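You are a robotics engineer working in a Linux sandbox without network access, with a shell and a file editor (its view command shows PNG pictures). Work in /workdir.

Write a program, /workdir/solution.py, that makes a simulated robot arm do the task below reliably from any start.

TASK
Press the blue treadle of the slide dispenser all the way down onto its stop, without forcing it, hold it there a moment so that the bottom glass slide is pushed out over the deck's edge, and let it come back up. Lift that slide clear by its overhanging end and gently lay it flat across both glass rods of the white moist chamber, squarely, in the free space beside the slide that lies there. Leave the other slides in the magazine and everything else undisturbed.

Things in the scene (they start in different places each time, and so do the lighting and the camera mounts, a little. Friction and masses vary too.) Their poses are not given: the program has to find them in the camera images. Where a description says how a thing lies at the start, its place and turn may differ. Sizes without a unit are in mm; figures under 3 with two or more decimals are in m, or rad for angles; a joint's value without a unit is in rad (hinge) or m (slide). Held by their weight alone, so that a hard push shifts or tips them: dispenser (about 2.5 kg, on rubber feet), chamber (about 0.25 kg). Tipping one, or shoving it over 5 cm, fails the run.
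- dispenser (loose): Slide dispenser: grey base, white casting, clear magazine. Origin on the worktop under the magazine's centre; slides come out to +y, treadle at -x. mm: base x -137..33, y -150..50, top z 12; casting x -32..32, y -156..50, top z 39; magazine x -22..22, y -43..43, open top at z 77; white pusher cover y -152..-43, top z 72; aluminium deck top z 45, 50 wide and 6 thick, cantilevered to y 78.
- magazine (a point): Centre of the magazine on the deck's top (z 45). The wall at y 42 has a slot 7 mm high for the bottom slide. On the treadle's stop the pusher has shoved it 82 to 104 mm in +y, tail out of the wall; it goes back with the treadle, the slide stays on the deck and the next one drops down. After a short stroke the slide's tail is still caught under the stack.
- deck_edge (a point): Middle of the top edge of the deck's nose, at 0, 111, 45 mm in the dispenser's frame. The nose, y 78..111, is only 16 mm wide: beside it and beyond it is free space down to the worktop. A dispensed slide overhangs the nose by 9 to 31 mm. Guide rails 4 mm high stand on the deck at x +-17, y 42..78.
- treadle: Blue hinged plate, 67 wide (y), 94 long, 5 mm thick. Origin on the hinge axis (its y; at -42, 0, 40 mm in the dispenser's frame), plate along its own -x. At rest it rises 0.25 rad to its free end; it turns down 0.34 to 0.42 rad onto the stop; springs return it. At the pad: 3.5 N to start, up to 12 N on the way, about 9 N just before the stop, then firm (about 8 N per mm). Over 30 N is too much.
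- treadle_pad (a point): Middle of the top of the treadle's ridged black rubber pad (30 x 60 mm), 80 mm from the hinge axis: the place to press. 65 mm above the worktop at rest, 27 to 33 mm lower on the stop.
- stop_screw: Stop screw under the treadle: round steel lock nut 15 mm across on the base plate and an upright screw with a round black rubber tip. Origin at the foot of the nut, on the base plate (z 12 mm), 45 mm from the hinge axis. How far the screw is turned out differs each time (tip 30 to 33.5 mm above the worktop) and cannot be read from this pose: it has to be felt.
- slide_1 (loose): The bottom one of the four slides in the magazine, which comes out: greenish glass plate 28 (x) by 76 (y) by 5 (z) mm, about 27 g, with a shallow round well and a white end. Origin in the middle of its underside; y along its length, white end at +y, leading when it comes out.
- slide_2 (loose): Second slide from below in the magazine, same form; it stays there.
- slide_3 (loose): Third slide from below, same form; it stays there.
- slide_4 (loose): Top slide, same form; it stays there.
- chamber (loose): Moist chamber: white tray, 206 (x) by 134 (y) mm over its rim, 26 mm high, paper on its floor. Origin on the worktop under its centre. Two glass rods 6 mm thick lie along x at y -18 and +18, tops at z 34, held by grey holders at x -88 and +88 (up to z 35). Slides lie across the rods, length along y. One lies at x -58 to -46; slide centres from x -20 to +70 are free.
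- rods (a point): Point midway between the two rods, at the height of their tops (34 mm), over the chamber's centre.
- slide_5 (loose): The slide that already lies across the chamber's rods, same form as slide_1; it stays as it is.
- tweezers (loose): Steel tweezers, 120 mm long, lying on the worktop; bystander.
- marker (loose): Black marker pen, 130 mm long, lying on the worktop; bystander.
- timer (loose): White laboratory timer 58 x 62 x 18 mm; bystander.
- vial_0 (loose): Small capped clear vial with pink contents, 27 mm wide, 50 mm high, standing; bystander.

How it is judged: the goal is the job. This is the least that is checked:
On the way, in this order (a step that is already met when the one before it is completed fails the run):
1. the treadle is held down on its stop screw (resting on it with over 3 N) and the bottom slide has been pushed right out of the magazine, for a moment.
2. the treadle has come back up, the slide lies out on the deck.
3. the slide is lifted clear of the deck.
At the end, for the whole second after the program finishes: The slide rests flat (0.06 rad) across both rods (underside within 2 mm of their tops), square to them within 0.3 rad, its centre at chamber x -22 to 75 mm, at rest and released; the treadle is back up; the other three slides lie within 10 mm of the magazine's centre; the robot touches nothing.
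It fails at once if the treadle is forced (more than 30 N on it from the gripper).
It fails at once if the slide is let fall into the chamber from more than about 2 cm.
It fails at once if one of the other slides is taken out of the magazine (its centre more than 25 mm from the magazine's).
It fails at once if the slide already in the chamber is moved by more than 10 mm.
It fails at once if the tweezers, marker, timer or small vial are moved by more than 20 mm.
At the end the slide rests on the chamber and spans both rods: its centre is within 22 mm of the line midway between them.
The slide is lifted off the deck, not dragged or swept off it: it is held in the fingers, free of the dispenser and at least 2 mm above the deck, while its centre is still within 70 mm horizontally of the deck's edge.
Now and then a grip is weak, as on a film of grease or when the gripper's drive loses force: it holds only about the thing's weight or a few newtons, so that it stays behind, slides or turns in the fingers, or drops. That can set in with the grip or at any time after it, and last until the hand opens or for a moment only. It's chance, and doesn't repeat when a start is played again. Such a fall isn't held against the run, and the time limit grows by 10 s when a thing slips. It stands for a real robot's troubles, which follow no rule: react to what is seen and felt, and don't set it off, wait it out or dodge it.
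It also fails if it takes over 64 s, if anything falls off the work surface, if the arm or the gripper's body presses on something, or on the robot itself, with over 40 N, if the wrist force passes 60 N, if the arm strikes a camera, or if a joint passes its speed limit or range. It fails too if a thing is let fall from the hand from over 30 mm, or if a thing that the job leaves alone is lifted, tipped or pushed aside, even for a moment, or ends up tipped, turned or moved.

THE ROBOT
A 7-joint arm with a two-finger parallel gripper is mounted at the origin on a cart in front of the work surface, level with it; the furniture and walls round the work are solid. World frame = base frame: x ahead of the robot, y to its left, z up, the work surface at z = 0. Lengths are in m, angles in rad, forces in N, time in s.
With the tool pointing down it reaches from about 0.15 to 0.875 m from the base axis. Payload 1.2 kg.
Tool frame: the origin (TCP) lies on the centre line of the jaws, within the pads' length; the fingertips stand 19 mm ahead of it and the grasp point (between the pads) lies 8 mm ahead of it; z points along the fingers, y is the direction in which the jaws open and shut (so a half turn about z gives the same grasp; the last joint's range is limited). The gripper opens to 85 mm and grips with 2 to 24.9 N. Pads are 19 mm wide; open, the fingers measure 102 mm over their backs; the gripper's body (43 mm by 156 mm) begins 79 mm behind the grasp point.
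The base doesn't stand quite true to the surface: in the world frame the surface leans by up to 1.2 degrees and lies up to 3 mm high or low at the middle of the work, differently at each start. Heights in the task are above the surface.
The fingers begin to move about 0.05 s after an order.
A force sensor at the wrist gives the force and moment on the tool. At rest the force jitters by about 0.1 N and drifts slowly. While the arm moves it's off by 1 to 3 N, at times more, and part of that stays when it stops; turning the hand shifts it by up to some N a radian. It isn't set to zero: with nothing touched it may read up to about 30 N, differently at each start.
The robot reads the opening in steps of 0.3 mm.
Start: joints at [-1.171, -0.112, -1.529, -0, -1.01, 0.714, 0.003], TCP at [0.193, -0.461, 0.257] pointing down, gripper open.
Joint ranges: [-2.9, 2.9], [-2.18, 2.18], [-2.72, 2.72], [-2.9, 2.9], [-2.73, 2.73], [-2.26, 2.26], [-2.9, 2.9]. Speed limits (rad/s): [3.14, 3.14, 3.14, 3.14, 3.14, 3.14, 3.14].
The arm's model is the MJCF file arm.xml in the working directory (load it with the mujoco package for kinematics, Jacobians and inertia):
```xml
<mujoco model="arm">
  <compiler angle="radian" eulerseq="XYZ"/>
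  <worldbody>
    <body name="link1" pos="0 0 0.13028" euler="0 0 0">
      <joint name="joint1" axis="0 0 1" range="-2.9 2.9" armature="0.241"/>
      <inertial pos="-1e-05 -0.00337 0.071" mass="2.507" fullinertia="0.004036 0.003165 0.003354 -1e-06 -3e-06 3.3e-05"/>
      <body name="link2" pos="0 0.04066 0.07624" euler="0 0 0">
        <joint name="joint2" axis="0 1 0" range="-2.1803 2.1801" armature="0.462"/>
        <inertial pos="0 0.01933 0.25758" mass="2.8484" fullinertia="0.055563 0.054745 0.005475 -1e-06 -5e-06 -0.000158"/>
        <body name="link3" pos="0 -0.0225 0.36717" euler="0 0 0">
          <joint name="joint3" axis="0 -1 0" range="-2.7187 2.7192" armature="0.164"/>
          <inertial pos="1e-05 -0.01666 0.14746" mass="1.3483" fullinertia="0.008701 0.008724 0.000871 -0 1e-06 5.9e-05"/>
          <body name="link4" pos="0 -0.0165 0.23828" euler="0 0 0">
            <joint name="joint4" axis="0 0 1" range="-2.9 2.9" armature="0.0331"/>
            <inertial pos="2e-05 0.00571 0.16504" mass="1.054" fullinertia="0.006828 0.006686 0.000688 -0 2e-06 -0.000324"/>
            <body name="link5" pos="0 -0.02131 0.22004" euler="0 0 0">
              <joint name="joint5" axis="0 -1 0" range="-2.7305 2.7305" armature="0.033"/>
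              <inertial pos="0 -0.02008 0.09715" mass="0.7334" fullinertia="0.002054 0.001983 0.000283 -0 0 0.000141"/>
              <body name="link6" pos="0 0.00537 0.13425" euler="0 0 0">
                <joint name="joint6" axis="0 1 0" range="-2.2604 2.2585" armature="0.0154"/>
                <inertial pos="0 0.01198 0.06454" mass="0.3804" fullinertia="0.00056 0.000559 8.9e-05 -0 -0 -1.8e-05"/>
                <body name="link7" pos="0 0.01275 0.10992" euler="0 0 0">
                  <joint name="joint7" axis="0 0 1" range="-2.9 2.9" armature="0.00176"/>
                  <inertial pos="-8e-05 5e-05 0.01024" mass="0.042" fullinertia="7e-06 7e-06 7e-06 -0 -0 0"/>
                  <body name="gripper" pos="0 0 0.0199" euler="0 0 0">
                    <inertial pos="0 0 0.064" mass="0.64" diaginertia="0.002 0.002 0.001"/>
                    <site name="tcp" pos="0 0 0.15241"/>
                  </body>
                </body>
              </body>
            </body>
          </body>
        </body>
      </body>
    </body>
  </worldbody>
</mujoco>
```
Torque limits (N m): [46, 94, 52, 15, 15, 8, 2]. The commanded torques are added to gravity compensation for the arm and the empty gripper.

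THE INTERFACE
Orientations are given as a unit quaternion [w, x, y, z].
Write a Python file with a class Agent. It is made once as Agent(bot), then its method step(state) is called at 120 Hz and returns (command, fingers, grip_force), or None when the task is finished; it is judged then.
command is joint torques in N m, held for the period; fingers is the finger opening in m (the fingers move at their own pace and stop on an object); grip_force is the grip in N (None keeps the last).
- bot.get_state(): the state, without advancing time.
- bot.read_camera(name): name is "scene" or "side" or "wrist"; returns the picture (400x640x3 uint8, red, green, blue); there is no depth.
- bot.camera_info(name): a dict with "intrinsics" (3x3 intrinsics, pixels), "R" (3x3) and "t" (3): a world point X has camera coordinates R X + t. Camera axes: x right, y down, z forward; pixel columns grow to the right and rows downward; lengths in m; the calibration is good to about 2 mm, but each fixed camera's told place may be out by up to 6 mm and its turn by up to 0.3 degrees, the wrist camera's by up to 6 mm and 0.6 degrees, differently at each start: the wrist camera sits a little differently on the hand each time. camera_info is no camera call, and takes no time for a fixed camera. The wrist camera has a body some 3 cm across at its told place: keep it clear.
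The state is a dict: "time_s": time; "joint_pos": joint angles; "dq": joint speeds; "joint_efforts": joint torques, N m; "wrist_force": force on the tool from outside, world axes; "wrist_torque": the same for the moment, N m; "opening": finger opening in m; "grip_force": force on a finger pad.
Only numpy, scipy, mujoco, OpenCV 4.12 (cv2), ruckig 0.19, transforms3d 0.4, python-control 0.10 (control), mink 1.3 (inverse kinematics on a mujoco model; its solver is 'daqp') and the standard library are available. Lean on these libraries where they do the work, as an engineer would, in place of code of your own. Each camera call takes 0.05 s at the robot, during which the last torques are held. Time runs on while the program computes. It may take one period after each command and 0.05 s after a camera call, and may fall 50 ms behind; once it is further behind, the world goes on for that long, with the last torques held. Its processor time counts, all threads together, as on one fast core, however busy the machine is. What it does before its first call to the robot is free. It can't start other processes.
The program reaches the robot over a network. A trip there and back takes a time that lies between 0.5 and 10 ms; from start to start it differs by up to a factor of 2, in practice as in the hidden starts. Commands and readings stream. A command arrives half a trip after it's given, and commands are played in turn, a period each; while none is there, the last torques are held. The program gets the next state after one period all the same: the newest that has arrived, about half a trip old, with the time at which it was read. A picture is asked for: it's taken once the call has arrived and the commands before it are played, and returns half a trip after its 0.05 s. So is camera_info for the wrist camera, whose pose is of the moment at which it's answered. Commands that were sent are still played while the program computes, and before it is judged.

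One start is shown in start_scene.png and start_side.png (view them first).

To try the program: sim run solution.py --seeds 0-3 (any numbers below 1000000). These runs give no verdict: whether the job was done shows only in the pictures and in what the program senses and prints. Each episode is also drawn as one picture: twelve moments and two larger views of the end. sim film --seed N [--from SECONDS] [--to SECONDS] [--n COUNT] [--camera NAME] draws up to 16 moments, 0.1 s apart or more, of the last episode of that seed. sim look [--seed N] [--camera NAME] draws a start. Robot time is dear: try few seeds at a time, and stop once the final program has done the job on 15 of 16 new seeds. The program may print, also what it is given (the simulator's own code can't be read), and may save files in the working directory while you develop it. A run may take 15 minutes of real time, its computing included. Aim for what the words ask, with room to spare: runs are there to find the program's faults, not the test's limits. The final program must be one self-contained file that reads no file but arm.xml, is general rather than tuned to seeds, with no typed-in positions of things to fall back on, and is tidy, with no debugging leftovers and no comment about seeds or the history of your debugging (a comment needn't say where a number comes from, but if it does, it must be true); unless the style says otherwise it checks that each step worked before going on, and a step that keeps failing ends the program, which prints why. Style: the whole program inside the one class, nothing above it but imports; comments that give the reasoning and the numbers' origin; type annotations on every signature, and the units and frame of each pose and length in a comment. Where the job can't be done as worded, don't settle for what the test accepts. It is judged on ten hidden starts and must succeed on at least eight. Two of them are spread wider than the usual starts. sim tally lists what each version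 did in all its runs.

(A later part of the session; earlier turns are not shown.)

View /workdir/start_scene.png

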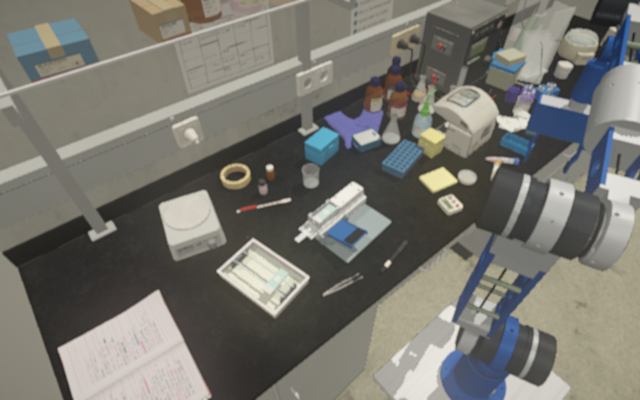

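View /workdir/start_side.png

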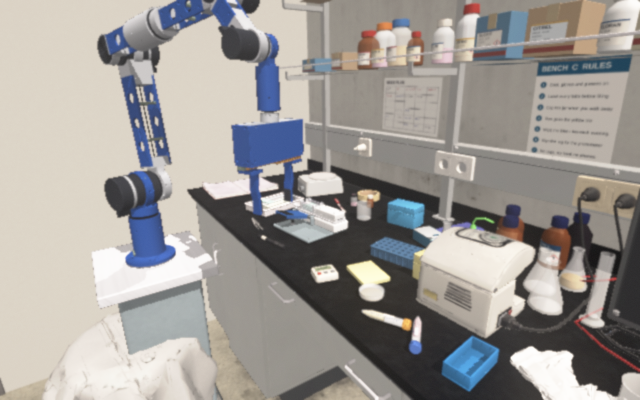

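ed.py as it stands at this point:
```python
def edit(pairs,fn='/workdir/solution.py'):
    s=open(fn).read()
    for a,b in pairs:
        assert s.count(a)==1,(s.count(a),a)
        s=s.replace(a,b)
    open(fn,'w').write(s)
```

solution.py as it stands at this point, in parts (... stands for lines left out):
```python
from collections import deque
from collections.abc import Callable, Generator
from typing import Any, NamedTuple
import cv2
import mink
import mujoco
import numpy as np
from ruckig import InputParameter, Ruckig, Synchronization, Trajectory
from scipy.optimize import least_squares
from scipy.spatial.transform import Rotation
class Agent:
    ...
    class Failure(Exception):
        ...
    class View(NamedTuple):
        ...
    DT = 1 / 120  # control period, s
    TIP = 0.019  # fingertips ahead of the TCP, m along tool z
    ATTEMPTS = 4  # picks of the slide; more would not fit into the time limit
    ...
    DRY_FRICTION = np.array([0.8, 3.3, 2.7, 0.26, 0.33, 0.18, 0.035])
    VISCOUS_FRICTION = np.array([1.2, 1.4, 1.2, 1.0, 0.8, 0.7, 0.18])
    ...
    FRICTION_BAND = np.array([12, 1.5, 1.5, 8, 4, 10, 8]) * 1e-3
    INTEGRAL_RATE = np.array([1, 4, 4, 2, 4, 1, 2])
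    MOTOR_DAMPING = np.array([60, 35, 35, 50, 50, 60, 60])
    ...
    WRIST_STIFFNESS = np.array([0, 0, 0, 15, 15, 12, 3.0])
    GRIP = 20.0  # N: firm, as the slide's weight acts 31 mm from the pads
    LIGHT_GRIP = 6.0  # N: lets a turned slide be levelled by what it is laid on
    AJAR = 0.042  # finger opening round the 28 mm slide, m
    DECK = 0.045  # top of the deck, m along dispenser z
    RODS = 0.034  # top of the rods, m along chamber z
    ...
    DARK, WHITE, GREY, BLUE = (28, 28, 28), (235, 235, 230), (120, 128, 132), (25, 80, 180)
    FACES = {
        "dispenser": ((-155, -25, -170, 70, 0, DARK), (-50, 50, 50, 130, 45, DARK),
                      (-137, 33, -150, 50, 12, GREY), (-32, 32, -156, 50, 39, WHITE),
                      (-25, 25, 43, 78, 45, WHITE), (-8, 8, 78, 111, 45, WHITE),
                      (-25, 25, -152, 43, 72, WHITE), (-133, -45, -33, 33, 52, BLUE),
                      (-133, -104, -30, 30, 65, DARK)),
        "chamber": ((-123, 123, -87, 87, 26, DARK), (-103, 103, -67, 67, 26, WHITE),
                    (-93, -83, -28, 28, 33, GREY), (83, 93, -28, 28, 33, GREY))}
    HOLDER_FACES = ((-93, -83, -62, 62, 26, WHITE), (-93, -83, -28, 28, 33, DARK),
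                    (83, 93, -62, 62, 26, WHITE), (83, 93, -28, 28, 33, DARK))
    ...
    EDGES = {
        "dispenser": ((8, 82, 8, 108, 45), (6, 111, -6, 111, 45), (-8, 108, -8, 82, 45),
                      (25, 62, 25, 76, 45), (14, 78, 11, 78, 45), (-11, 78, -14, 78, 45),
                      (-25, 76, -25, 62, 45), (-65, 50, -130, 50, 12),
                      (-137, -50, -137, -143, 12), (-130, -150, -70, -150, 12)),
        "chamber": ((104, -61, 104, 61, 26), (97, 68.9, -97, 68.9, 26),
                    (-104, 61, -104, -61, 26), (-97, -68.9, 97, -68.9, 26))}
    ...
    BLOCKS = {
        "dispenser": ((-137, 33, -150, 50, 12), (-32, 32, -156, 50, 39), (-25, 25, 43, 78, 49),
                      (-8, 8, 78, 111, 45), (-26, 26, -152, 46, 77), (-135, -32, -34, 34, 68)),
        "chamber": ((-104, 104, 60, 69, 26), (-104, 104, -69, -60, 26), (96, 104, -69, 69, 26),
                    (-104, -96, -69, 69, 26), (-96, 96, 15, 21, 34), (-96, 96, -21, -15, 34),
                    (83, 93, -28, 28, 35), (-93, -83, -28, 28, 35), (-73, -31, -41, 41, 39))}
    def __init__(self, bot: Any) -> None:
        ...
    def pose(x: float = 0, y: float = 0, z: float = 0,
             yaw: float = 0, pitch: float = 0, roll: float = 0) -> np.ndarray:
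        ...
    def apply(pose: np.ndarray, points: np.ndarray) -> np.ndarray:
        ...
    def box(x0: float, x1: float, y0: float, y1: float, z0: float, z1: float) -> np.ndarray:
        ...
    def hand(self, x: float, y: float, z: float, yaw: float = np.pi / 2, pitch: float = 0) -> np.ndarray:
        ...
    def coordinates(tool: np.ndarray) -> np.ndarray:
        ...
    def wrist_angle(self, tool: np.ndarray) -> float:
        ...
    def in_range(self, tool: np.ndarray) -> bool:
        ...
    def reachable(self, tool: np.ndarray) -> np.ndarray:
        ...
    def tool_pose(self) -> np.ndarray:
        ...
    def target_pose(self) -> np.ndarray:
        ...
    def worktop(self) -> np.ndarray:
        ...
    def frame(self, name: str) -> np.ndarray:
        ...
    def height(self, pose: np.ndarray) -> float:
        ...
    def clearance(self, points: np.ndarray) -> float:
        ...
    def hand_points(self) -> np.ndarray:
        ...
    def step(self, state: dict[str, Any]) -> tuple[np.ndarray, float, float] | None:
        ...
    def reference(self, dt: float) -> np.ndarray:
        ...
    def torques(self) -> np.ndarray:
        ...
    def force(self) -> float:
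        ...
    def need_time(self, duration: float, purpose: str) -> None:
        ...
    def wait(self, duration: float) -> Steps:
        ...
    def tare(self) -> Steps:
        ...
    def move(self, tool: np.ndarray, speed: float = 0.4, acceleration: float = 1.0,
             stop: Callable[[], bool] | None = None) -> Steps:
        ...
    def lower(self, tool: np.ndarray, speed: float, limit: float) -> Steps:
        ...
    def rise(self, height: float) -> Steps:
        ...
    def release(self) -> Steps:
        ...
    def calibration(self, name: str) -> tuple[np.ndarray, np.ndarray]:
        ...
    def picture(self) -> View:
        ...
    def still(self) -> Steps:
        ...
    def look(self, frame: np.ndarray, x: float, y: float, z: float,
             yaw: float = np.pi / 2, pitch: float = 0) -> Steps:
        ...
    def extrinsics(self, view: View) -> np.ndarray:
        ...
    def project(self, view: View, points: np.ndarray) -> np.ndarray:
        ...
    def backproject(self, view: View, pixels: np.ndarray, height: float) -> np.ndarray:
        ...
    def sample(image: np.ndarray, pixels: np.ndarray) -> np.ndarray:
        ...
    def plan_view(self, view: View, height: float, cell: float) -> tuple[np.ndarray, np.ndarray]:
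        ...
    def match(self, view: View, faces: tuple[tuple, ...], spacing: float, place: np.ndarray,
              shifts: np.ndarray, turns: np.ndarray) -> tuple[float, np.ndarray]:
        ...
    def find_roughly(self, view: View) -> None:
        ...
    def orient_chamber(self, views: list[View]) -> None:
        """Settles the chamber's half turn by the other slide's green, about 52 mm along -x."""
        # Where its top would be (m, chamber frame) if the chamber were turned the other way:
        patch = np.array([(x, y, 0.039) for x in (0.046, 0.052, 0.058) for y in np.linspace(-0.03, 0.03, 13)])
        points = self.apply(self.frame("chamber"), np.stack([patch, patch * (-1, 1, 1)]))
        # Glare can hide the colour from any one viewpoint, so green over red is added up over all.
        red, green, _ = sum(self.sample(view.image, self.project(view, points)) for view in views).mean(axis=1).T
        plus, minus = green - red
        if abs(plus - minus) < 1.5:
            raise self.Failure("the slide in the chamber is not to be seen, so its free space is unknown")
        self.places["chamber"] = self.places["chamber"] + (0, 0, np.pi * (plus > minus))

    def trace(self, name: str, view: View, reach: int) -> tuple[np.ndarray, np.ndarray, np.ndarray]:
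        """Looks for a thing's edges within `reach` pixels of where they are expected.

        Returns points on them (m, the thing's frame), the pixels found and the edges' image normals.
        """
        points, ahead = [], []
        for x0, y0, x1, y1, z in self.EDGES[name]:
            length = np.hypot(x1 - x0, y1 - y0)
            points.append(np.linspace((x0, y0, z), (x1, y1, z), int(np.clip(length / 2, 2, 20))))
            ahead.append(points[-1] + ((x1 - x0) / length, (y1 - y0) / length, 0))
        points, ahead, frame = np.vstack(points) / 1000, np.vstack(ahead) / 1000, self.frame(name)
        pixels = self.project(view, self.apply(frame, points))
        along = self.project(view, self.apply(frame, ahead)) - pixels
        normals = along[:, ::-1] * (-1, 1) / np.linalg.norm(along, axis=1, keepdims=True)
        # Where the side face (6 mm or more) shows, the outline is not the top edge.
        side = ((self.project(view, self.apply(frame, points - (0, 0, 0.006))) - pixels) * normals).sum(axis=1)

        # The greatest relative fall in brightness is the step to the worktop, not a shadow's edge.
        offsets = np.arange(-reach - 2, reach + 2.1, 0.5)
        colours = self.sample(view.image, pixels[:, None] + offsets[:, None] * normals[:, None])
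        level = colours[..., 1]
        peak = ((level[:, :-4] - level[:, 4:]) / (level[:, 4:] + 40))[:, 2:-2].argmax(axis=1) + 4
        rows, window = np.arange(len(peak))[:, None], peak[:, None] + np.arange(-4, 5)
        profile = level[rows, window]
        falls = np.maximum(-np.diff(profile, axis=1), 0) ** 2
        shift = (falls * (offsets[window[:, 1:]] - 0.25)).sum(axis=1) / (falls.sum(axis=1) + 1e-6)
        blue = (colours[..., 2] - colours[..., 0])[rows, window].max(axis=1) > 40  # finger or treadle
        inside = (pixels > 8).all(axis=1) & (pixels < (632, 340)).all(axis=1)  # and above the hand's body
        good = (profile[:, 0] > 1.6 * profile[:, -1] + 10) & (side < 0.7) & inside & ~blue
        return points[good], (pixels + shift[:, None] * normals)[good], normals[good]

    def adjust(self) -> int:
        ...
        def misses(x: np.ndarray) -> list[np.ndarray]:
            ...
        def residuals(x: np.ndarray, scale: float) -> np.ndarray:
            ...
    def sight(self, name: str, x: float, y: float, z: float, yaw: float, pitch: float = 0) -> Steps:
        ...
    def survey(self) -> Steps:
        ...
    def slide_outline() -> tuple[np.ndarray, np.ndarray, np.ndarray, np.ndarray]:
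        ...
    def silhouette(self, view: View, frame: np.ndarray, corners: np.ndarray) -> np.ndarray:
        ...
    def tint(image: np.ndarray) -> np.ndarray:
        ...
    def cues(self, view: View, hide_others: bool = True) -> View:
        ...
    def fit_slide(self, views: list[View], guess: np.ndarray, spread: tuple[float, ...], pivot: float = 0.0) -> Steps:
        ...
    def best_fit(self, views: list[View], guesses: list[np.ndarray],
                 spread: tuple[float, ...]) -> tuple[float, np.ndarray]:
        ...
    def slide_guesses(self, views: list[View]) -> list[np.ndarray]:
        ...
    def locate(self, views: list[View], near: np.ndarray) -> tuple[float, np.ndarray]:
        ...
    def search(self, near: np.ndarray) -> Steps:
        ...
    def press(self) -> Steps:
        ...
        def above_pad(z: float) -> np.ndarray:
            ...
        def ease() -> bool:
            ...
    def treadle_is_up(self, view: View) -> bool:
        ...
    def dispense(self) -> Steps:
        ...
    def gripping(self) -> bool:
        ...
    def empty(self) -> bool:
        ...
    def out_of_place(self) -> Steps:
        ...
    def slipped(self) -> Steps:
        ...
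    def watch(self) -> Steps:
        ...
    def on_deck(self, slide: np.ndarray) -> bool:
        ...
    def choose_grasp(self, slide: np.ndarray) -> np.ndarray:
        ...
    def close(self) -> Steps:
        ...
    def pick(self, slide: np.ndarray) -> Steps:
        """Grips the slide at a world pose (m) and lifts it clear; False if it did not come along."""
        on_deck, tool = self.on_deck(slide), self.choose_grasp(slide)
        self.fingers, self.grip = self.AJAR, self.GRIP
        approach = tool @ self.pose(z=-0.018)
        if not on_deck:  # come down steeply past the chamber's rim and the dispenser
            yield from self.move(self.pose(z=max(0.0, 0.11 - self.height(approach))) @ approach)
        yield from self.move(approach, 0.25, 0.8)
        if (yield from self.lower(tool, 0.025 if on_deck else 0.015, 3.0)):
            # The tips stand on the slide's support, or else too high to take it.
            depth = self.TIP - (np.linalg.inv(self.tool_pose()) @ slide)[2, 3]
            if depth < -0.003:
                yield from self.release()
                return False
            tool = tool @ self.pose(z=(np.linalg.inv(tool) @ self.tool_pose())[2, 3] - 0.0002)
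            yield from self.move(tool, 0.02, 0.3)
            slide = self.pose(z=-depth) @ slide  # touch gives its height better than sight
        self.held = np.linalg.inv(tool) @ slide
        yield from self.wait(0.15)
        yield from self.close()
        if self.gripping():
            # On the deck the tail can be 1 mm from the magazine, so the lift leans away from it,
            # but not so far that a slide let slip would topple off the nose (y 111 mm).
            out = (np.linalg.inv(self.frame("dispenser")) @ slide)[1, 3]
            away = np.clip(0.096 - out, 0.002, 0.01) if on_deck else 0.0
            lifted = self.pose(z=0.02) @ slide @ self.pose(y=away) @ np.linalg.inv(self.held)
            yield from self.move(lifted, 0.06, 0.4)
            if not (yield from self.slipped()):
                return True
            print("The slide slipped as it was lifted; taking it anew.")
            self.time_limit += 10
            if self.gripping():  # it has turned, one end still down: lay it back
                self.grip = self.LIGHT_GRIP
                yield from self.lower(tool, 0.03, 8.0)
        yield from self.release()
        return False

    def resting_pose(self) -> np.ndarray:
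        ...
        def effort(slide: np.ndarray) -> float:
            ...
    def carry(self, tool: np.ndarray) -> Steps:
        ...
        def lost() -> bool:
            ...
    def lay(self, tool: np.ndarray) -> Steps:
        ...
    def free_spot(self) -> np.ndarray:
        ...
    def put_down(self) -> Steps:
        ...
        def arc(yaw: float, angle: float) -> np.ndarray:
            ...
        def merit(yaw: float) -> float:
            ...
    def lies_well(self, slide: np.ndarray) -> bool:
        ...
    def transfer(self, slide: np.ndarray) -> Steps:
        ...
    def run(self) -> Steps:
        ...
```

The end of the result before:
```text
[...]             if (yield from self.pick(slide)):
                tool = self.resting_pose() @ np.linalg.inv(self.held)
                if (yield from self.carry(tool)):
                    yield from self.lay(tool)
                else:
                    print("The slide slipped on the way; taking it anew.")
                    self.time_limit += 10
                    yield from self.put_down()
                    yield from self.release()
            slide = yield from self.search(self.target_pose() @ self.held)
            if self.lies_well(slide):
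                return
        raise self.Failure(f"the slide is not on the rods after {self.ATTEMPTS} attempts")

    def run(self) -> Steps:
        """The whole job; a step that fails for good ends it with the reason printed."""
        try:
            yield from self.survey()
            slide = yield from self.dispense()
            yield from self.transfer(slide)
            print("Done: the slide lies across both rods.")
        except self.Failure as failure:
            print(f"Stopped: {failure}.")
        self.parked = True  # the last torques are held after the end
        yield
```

```bash
cd /workdir; python - <<'E'
from ed import edit
s=open('solution.py').read()
def seg(a,b): i=s.index(a); return s[i:s.index(b,i)]
edit([
(seg("        # Glare can hide the colour from any","    def trace("),'''        # Glare can hide the colour from any one viewpoint, so the view that shows most decides.
        colours = [self.sample(view.image, self.project(view, points)).mean(axis=1) for view in views]
        excess = max(((plus - minus) @ (-1, 1, 0) for plus, minus in colours), key=abs)  # green over red
        if abs(excess) < 3:
            raise self.Failure("the slide in the chamber is not to be seen, so its free space is unknown")
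        self.places["chamber"] = self.places["chamber"] + (0, 0, np.pi * (excess > 0))

'''),
("        self.fingers, self.grip = self.AJAR, self.GRIP\n        approach","        self.held = np.linalg.inv(tool) @ slide\n        self.fingers, self.grip = self.AJAR, self.GRIP\n        approach"),
("better than sight\n        self.held =","better than sight\n            self.held ="),
])
E
cat > ends.py <<'E'
import cv2,numpy as np,glob,os,sys
o=[]
for s in range(int(sys.argv[1]),int(sys.argv[2])+1):
    p=max(glob.glob(f'pics/film_*_{s}.png'),key=os.path.getmtime);im=cv2.imread(p)[675:1075,:600].copy();o.append(cv2.putText(im,str(s),(500,30),0,1,(0,0,255),2))
cv2.imwrite('m.png',np.vstack([np.hstack(o[i:i+4]) for i in range(0,len(o),4)]))
E
md5sum solution.py; sim run solution.py --seeds 100-103; sim run solution.py --seeds 104-107; python ends.py 100 107
```

View /workdir/m.png

```text
8e2e723454f4ea69c40e3ae083ef0fde  solution.py
seed 100: ran (29.31 s, 0.79 s of it while the program computed)
  peaks (forces smoothed over 0.04 s; joint_speed as a share of its limit): {'wrist_N': 16.75, 'joint_speed': 0.56}
  printed:
    Done: the slide lies across both rods.
seed 101: ran (29.36 s, 2.02 s of it while the program computed)
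  peaks (forces smoothed over 0.04 s; joint_speed as a share of its limit): {'wrist_N': 16.56, 'joint_speed': 0.49}
  printed:
    Done: the slide lies across both rods.
seed 102: ran (30.21 s, 1.16 s of it while the program computed)
  peaks (forces smoothed over 0.04 s; joint_speed as a share of its limit): {'wrist_N': 16.69, 'joint_speed': 0.59}
  printed:
    The grip is weak; closing the fingers anew.
    Done: the slide lies across both rods.
seed 103: ran (29.46 s, 1.55 s of it while the program computed)
  peaks (forces smoothed over 0.04 s; joint_speed as a share of its limit): {'wrist_N': 16.46, 'joint_speed': 0.52}
  printed:
    Done: the slide lies across both rods.
seed 100 drawn, picture: /workdir/pics/film_24_100.png
seed 101 drawn, picture: /workdir/pics/film_24_101.png
seed 102 drawn, picture: /workdir/pics/film_24_102.png
seed 103 drawn, picture: /workdir/pics/film_24_103.png
4 run
seed 104: ran (29.74 s, 1.06 s of it while the program computed)
  peaks (forces smoothed over 0.04 s; joint_speed as a share of its limit): {'wrist_N': 16.66, 'joint_speed': 0.51}
  printed:
    The grip is weak; closing the fingers anew.
    Done: the slide lies across both rods.
seed 105: ran (28.98 s, 1.56 s of it while the program computed)
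  peaks (forces smoothed over 0.04 s; joint_speed as a share of its limit): {'wrist_N': 17.09, 'joint_speed': 0.45}
  printed:
    Done: the slide lies across both rods.
seed 106: ran (29.19 s, 0.95 s of it while the program computed)
  peaks (forces smoothed over 0.04 s; joint_speed as a share of its limit): {'wrist_N': 16.88, 'joint_speed': 0.54}
  printed:
    Done: the slide lies across both rods.
seed 107: ran (30.14 s, 1.55 s of it while the program computed)
  peaks (forces smoothed over 0.04 s; joint_speed as a share of its limit): {'wrist_N': 16.47, 'joint_speed': 0.55}
  printed:
    Done: the slide lies across both rods.
seed 104 drawn, picture: /workdir/pics/film_28_104.png
seed 105 drawn, picture: /workdir/pics/film_28_105.png
seed 106 drawn, picture: /workdir/pics/film_28_106.png
seed 107 drawn, picture: /workdir/pics/film_28_107.png
4 run
```

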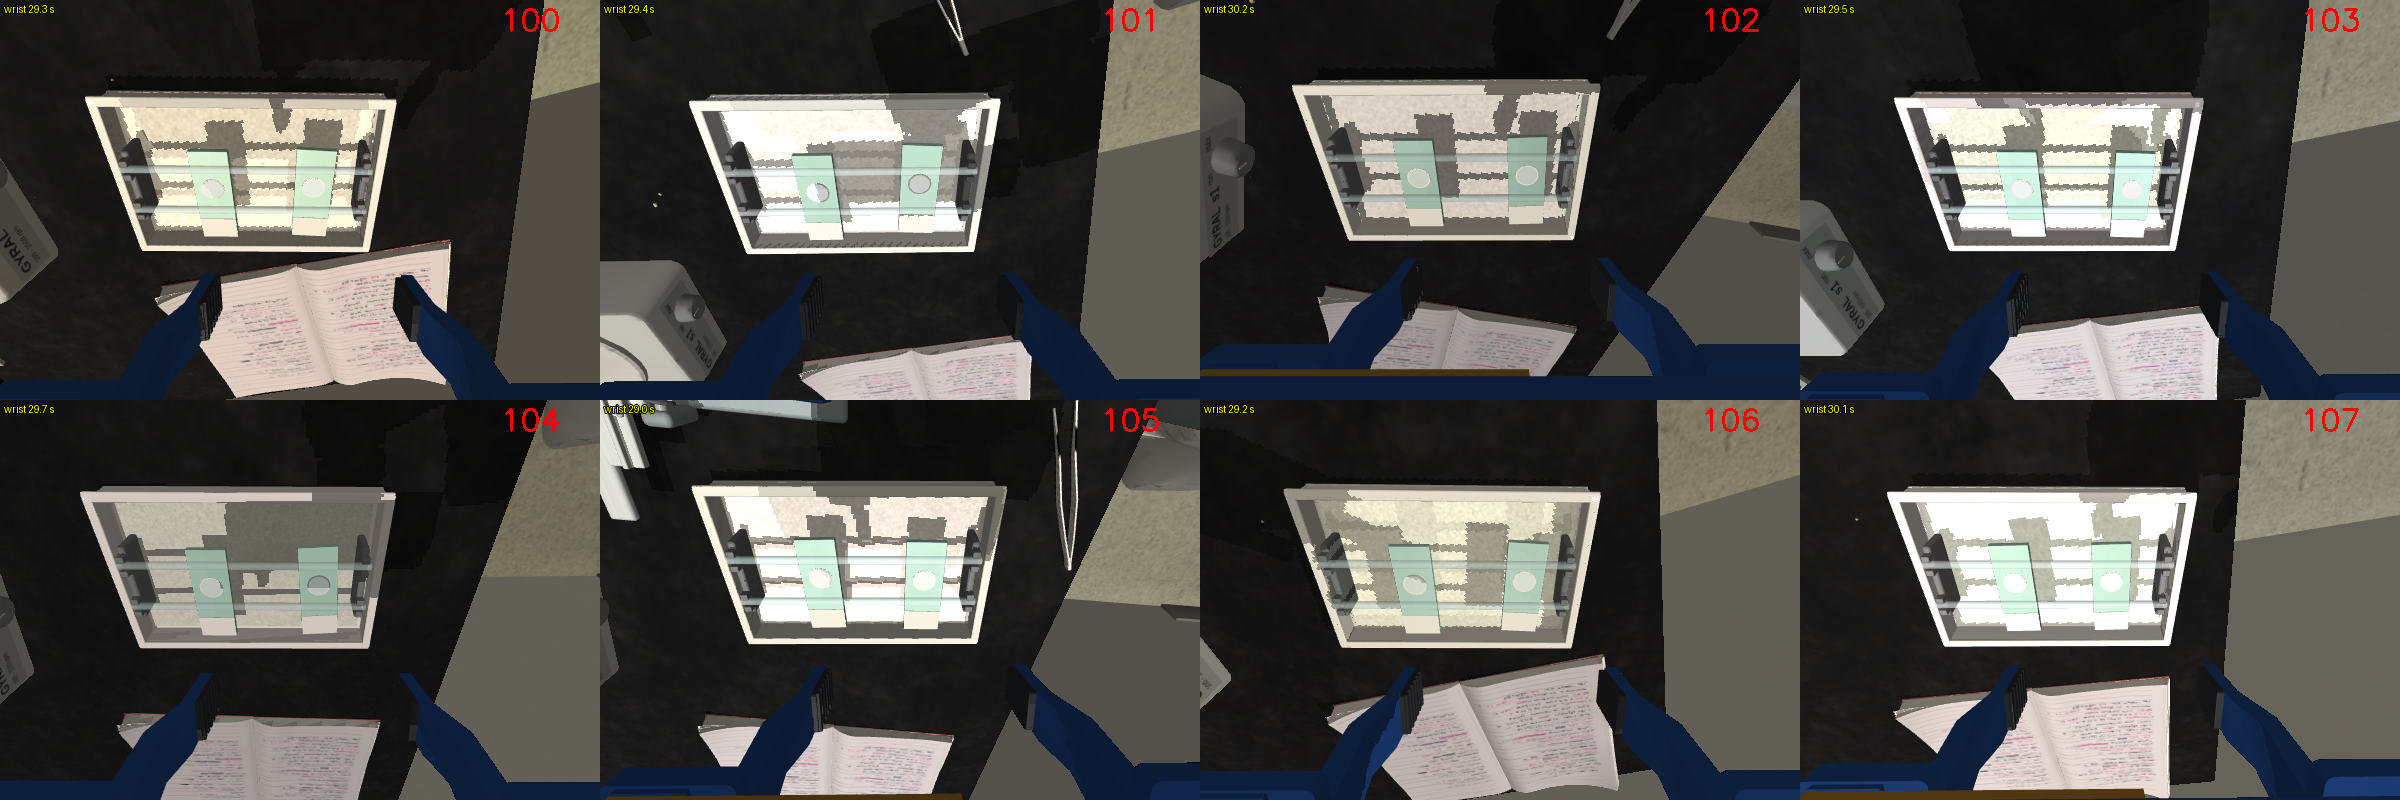

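```bash
cd /workdir; sim run solution.py --seeds 108-111; sim run solution.py --seeds 112-115; python ends.py 108 115
```

View /workdir/m.png

```text
seed 108: ran (29.47 s, 1.32 s of it while the program computed)
  peaks (forces smoothed over 0.04 s; joint_speed as a share of its limit): {'wrist_N': 16.49, 'joint_speed': 0.52}
  printed:
    Done: the slide lies across both rods.
seed 109: ran (30.17 s, 1.79 s of it while the program computed)
  peaks (forces smoothed over 0.04 s; joint_speed as a share of its limit): {'wrist_N': 17.41, 'joint_speed': 0.57}
  printed:
    Done: the slide lies across both rods.
seed 110: ran (30.07 s, 1.67 s of it while the program computed)
  peaks (forces smoothed over 0.04 s; joint_speed as a share of its limit): {'wrist_N': 16.78, 'joint_speed': 0.54}
  printed:
    Done: the slide lies across both rods.
seed 111: ran (29.48 s, 1.31 s of it while the program computed)
  peaks (forces smoothed over 0.04 s; joint_speed as a share of its limit): {'wrist_N': 16.37, 'joint_speed': 0.57}
  printed:
    Done: the slide lies across both rods.
seed 108 drawn, picture: /workdir/pics/film_32_108.png
seed 109 drawn, picture: /workdir/pics/film_32_109.png
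seed 110 drawn, picture: /workdir/pics/film_32_110.png
seed 111 drawn, picture: /workdir/pics/film_32_111.png
4 run
seed 112: ran (29.77 s, 1.19 s of it while the program computed)
  peaks (forces smoothed over 0.04 s; joint_speed as a share of its limit): {'wrist_N': 16.68, 'joint_speed': 0.54}
  printed:
    Done: the slide lies across both rods.
seed 113: ran (28.82 s, 0.59 s of it while the program computed)
  peaks (forces smoothed over 0.04 s; joint_speed as a share of its limit): {'wrist_N': 16.44, 'joint_speed': 0.58}
  printed:
    Done: the slide lies across both rods.
seed 114: ran (29.38 s, 1.29 s of it while the program computed)
  peaks (forces smoothed over 0.04 s; joint_speed as a share of its limit): {'wrist_N': 16.65, 'joint_speed': 0.55}
  printed:
    Done: the slide lies across both rods.
seed 115: ran (30.1 s, 1.68 s of it while the program computed)
  peaks (forces smoothed over 0.04 s; joint_speed as a share of its limit): {'wrist_N': 16.59, 'joint_speed': 0.58}
  printed:
    Done: the slide lies across both rods.
seed 112 drawn, picture: /workdir/pics/film_36_112.png
seed 113 drawn, picture: /workdir/pics/film_36_113.png
seed 114 drawn, picture: /workdir/pics/film_36_114.png
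seed 115 drawn, picture: /workdir/pics/film_36_115.png
4 run
```

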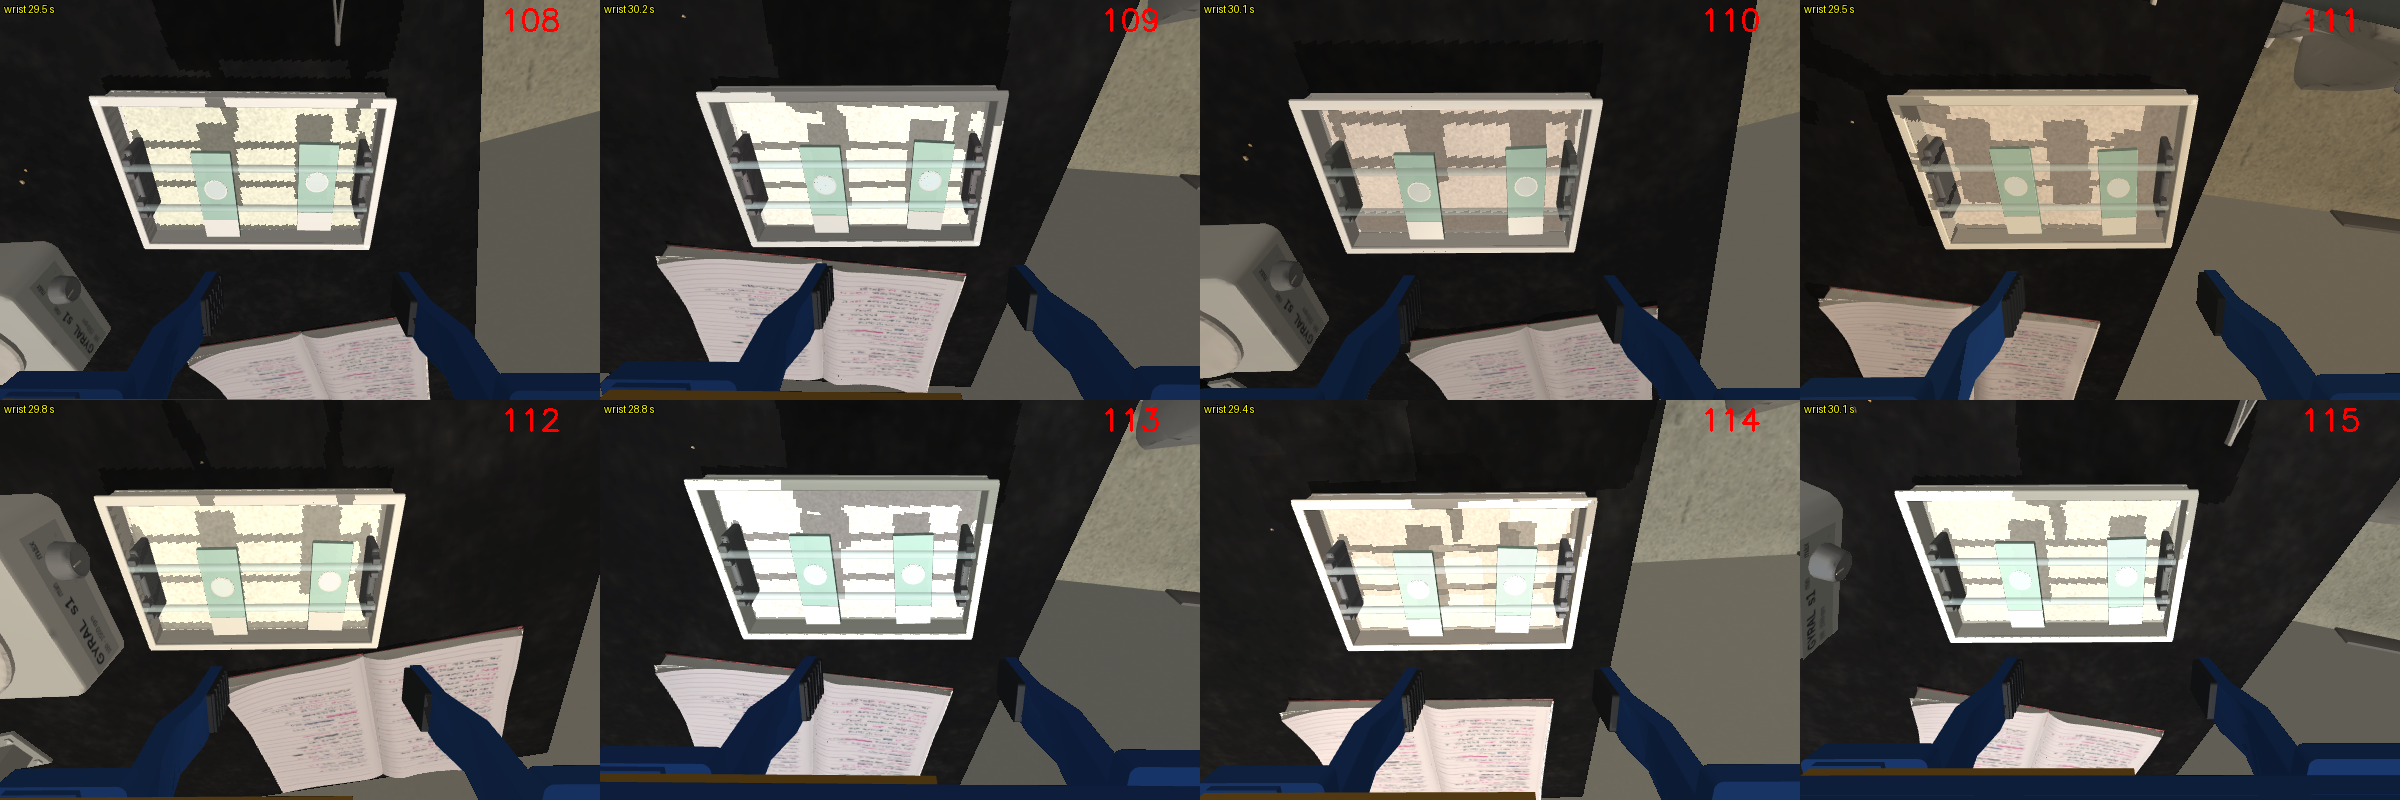

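```bash
cd /workdir; sim film --seed 104 --from 9.5 --to 24.5 --n 16 --camera wrist | tee f.txt; cp $(awk '{print $2}' f.txt) m.png; sim tally; md5sum solution.py; grep -nE "dbg|seed|open\(" solution.py; head -12 solution.py
```

View /workdir/m.png

```text
picture: /workdir/pics/part_1_104.png
version 1, p0.py: 2 runs, on seeds 0-1; peak wrist force 1 N, highest fall 0 mm, largest shift of a thing to be left alone 0 mm
version 2, p1.py: 2 runs, on seeds 0; peak wrist force 28 N, highest fall 0 mm, largest shift of a thing to be left alone 0 mm
version 3, dev.py: 1 runs, on seeds 0; peak wrist force 19 N, highest fall 0 mm, largest shift of a thing to be left alone 0 mm
version 4, dev.py: 1 runs, on seeds 1; peak wrist force 2 N, highest fall 0 mm, largest shift of a thing to be left alone 0 mm
version 5, dev.py: 3 runs, on seeds 1-3; peak wrist force 18 N, highest fall 2 mm, largest shift of a thing to be left alone 0 mm
version 6, fA.py: 2 runs, on seeds 4; peak wrist force 17 N, highest fall 0 mm, largest shift of a thing to be left alone 0 mm
version 7, fB.py: 3 runs, on seeds 5,11; peak wrist force 17 N, highest fall 2 mm, largest shift of a thing to be left alone 5 mm
version 8, dev.py: 4 runs, on seeds 6-9; peak wrist force 17 N, highest fall 0 mm, largest shift of a thing to be left alone 0 mm
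version 9, fC.py: 1 runs, on seeds 12; peak wrist force 17 N, highest fall 0 mm, largest shift of a thing to be left alone 0 mm
version 10, fA.py: 1 runs, on seeds 10; peak wrist force 16 N, highest fall 1 mm, largest shift of a thing to be left alone 0 mm
version 11, solution.py as it stands: 16 runs, on seeds 100-115; peak wrist force 17 N, highest fall 0 mm, largest shift of a thing to be left alone 0 mm
8e2e723454f4ea69c40e3ae083ef0fde  solution.py
from collections import deque
from collections.abc import Callable, Generator
from typing import Any, NamedTuple

import cv2
import mink
import mujoco
import numpy as np
from ruckig import InputParameter, Ruckig, Synchronization, Trajectory
from scipy.optimize import least_squares
from scipy.spatial.transform import Rotation
```

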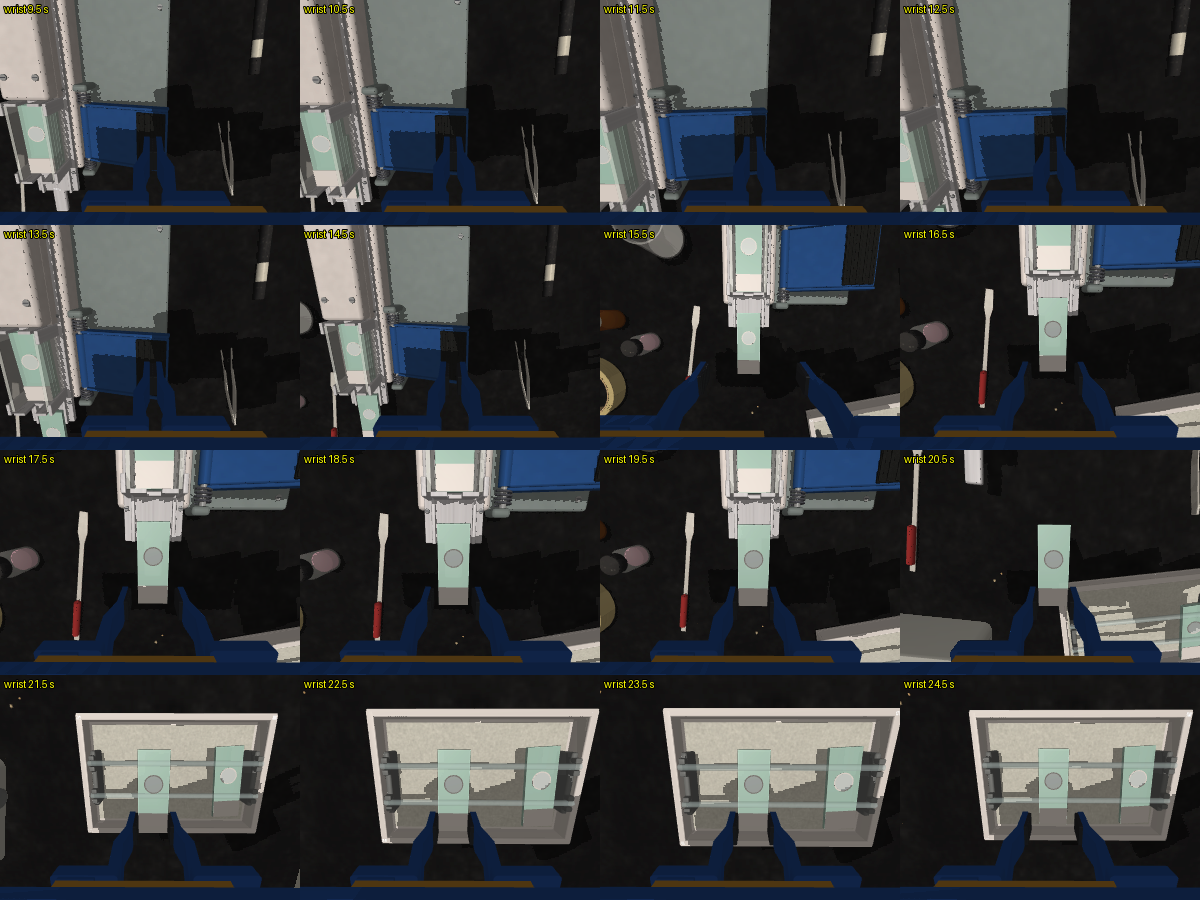

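```bash
cd /workdir && md5sum solution.py && wc -l solution.py && sim tally
```

```text
8e2e723454f4ea69c40e3ae083ef0fde  solution.py
1081 solution.py
version 1, p0.py: 2 runs, on seeds 0-1; peak wrist force 1 N, highest fall 0 mm, largest shift of a thing to be left alone 0 mm
version 2, p1.py: 2 runs, on seeds 0; peak wrist force 28 N, highest fall 0 mm, largest shift of a thing to be left alone 0 mm
version 3, dev.py: 1 runs, on seeds 0; peak wrist force 19 N, highest fall 0 mm, largest shift of a thing to be left alone 0 mm
version 4, dev.py: 1 runs, on seeds 1; peak wrist force 2 N, highest fall 0 mm, largest shift of a thing to be left alone 0 mm
version 5, dev.py: 3 runs, on seeds 1-3; peak wrist force 18 N, highest fall 2 mm, largest shift of a thing to be left alone 0 mm
version 6, fA.py: 2 runs, on seeds 4; peak wrist force 17 N, highest fall 0 mm, largest shift of a thing to be left alone 0 mm
version 7, fB.py: 3 runs, on seeds 5,11; peak wrist force 17 N, highest fall 2 mm, largest shift of a thing to be left alone 5 mm
version 8, dev.py: 4 runs, on seeds 6-9; peak wrist force 17 N, highest fall 0 mm, largest shift of a thing to be left alone 0 mm
version 9, fC.py: 1 runs, on seeds 12; peak wrist force 17 N, highest fall 0 mm, largest shift of a thing to be left alone 0 mm
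version 10, fA.py: 1 runs, on seeds 10; peak wrist force 16 N, highest fall 1 mm, largest shift of a thing to be left alone 0 mm
version 11, solution.py as it stands: 16 runs, on seeds 100-115; peak wrist force 17 N, highest fall 0 mm, largest shift of a thing to be left alone 0 mm
```

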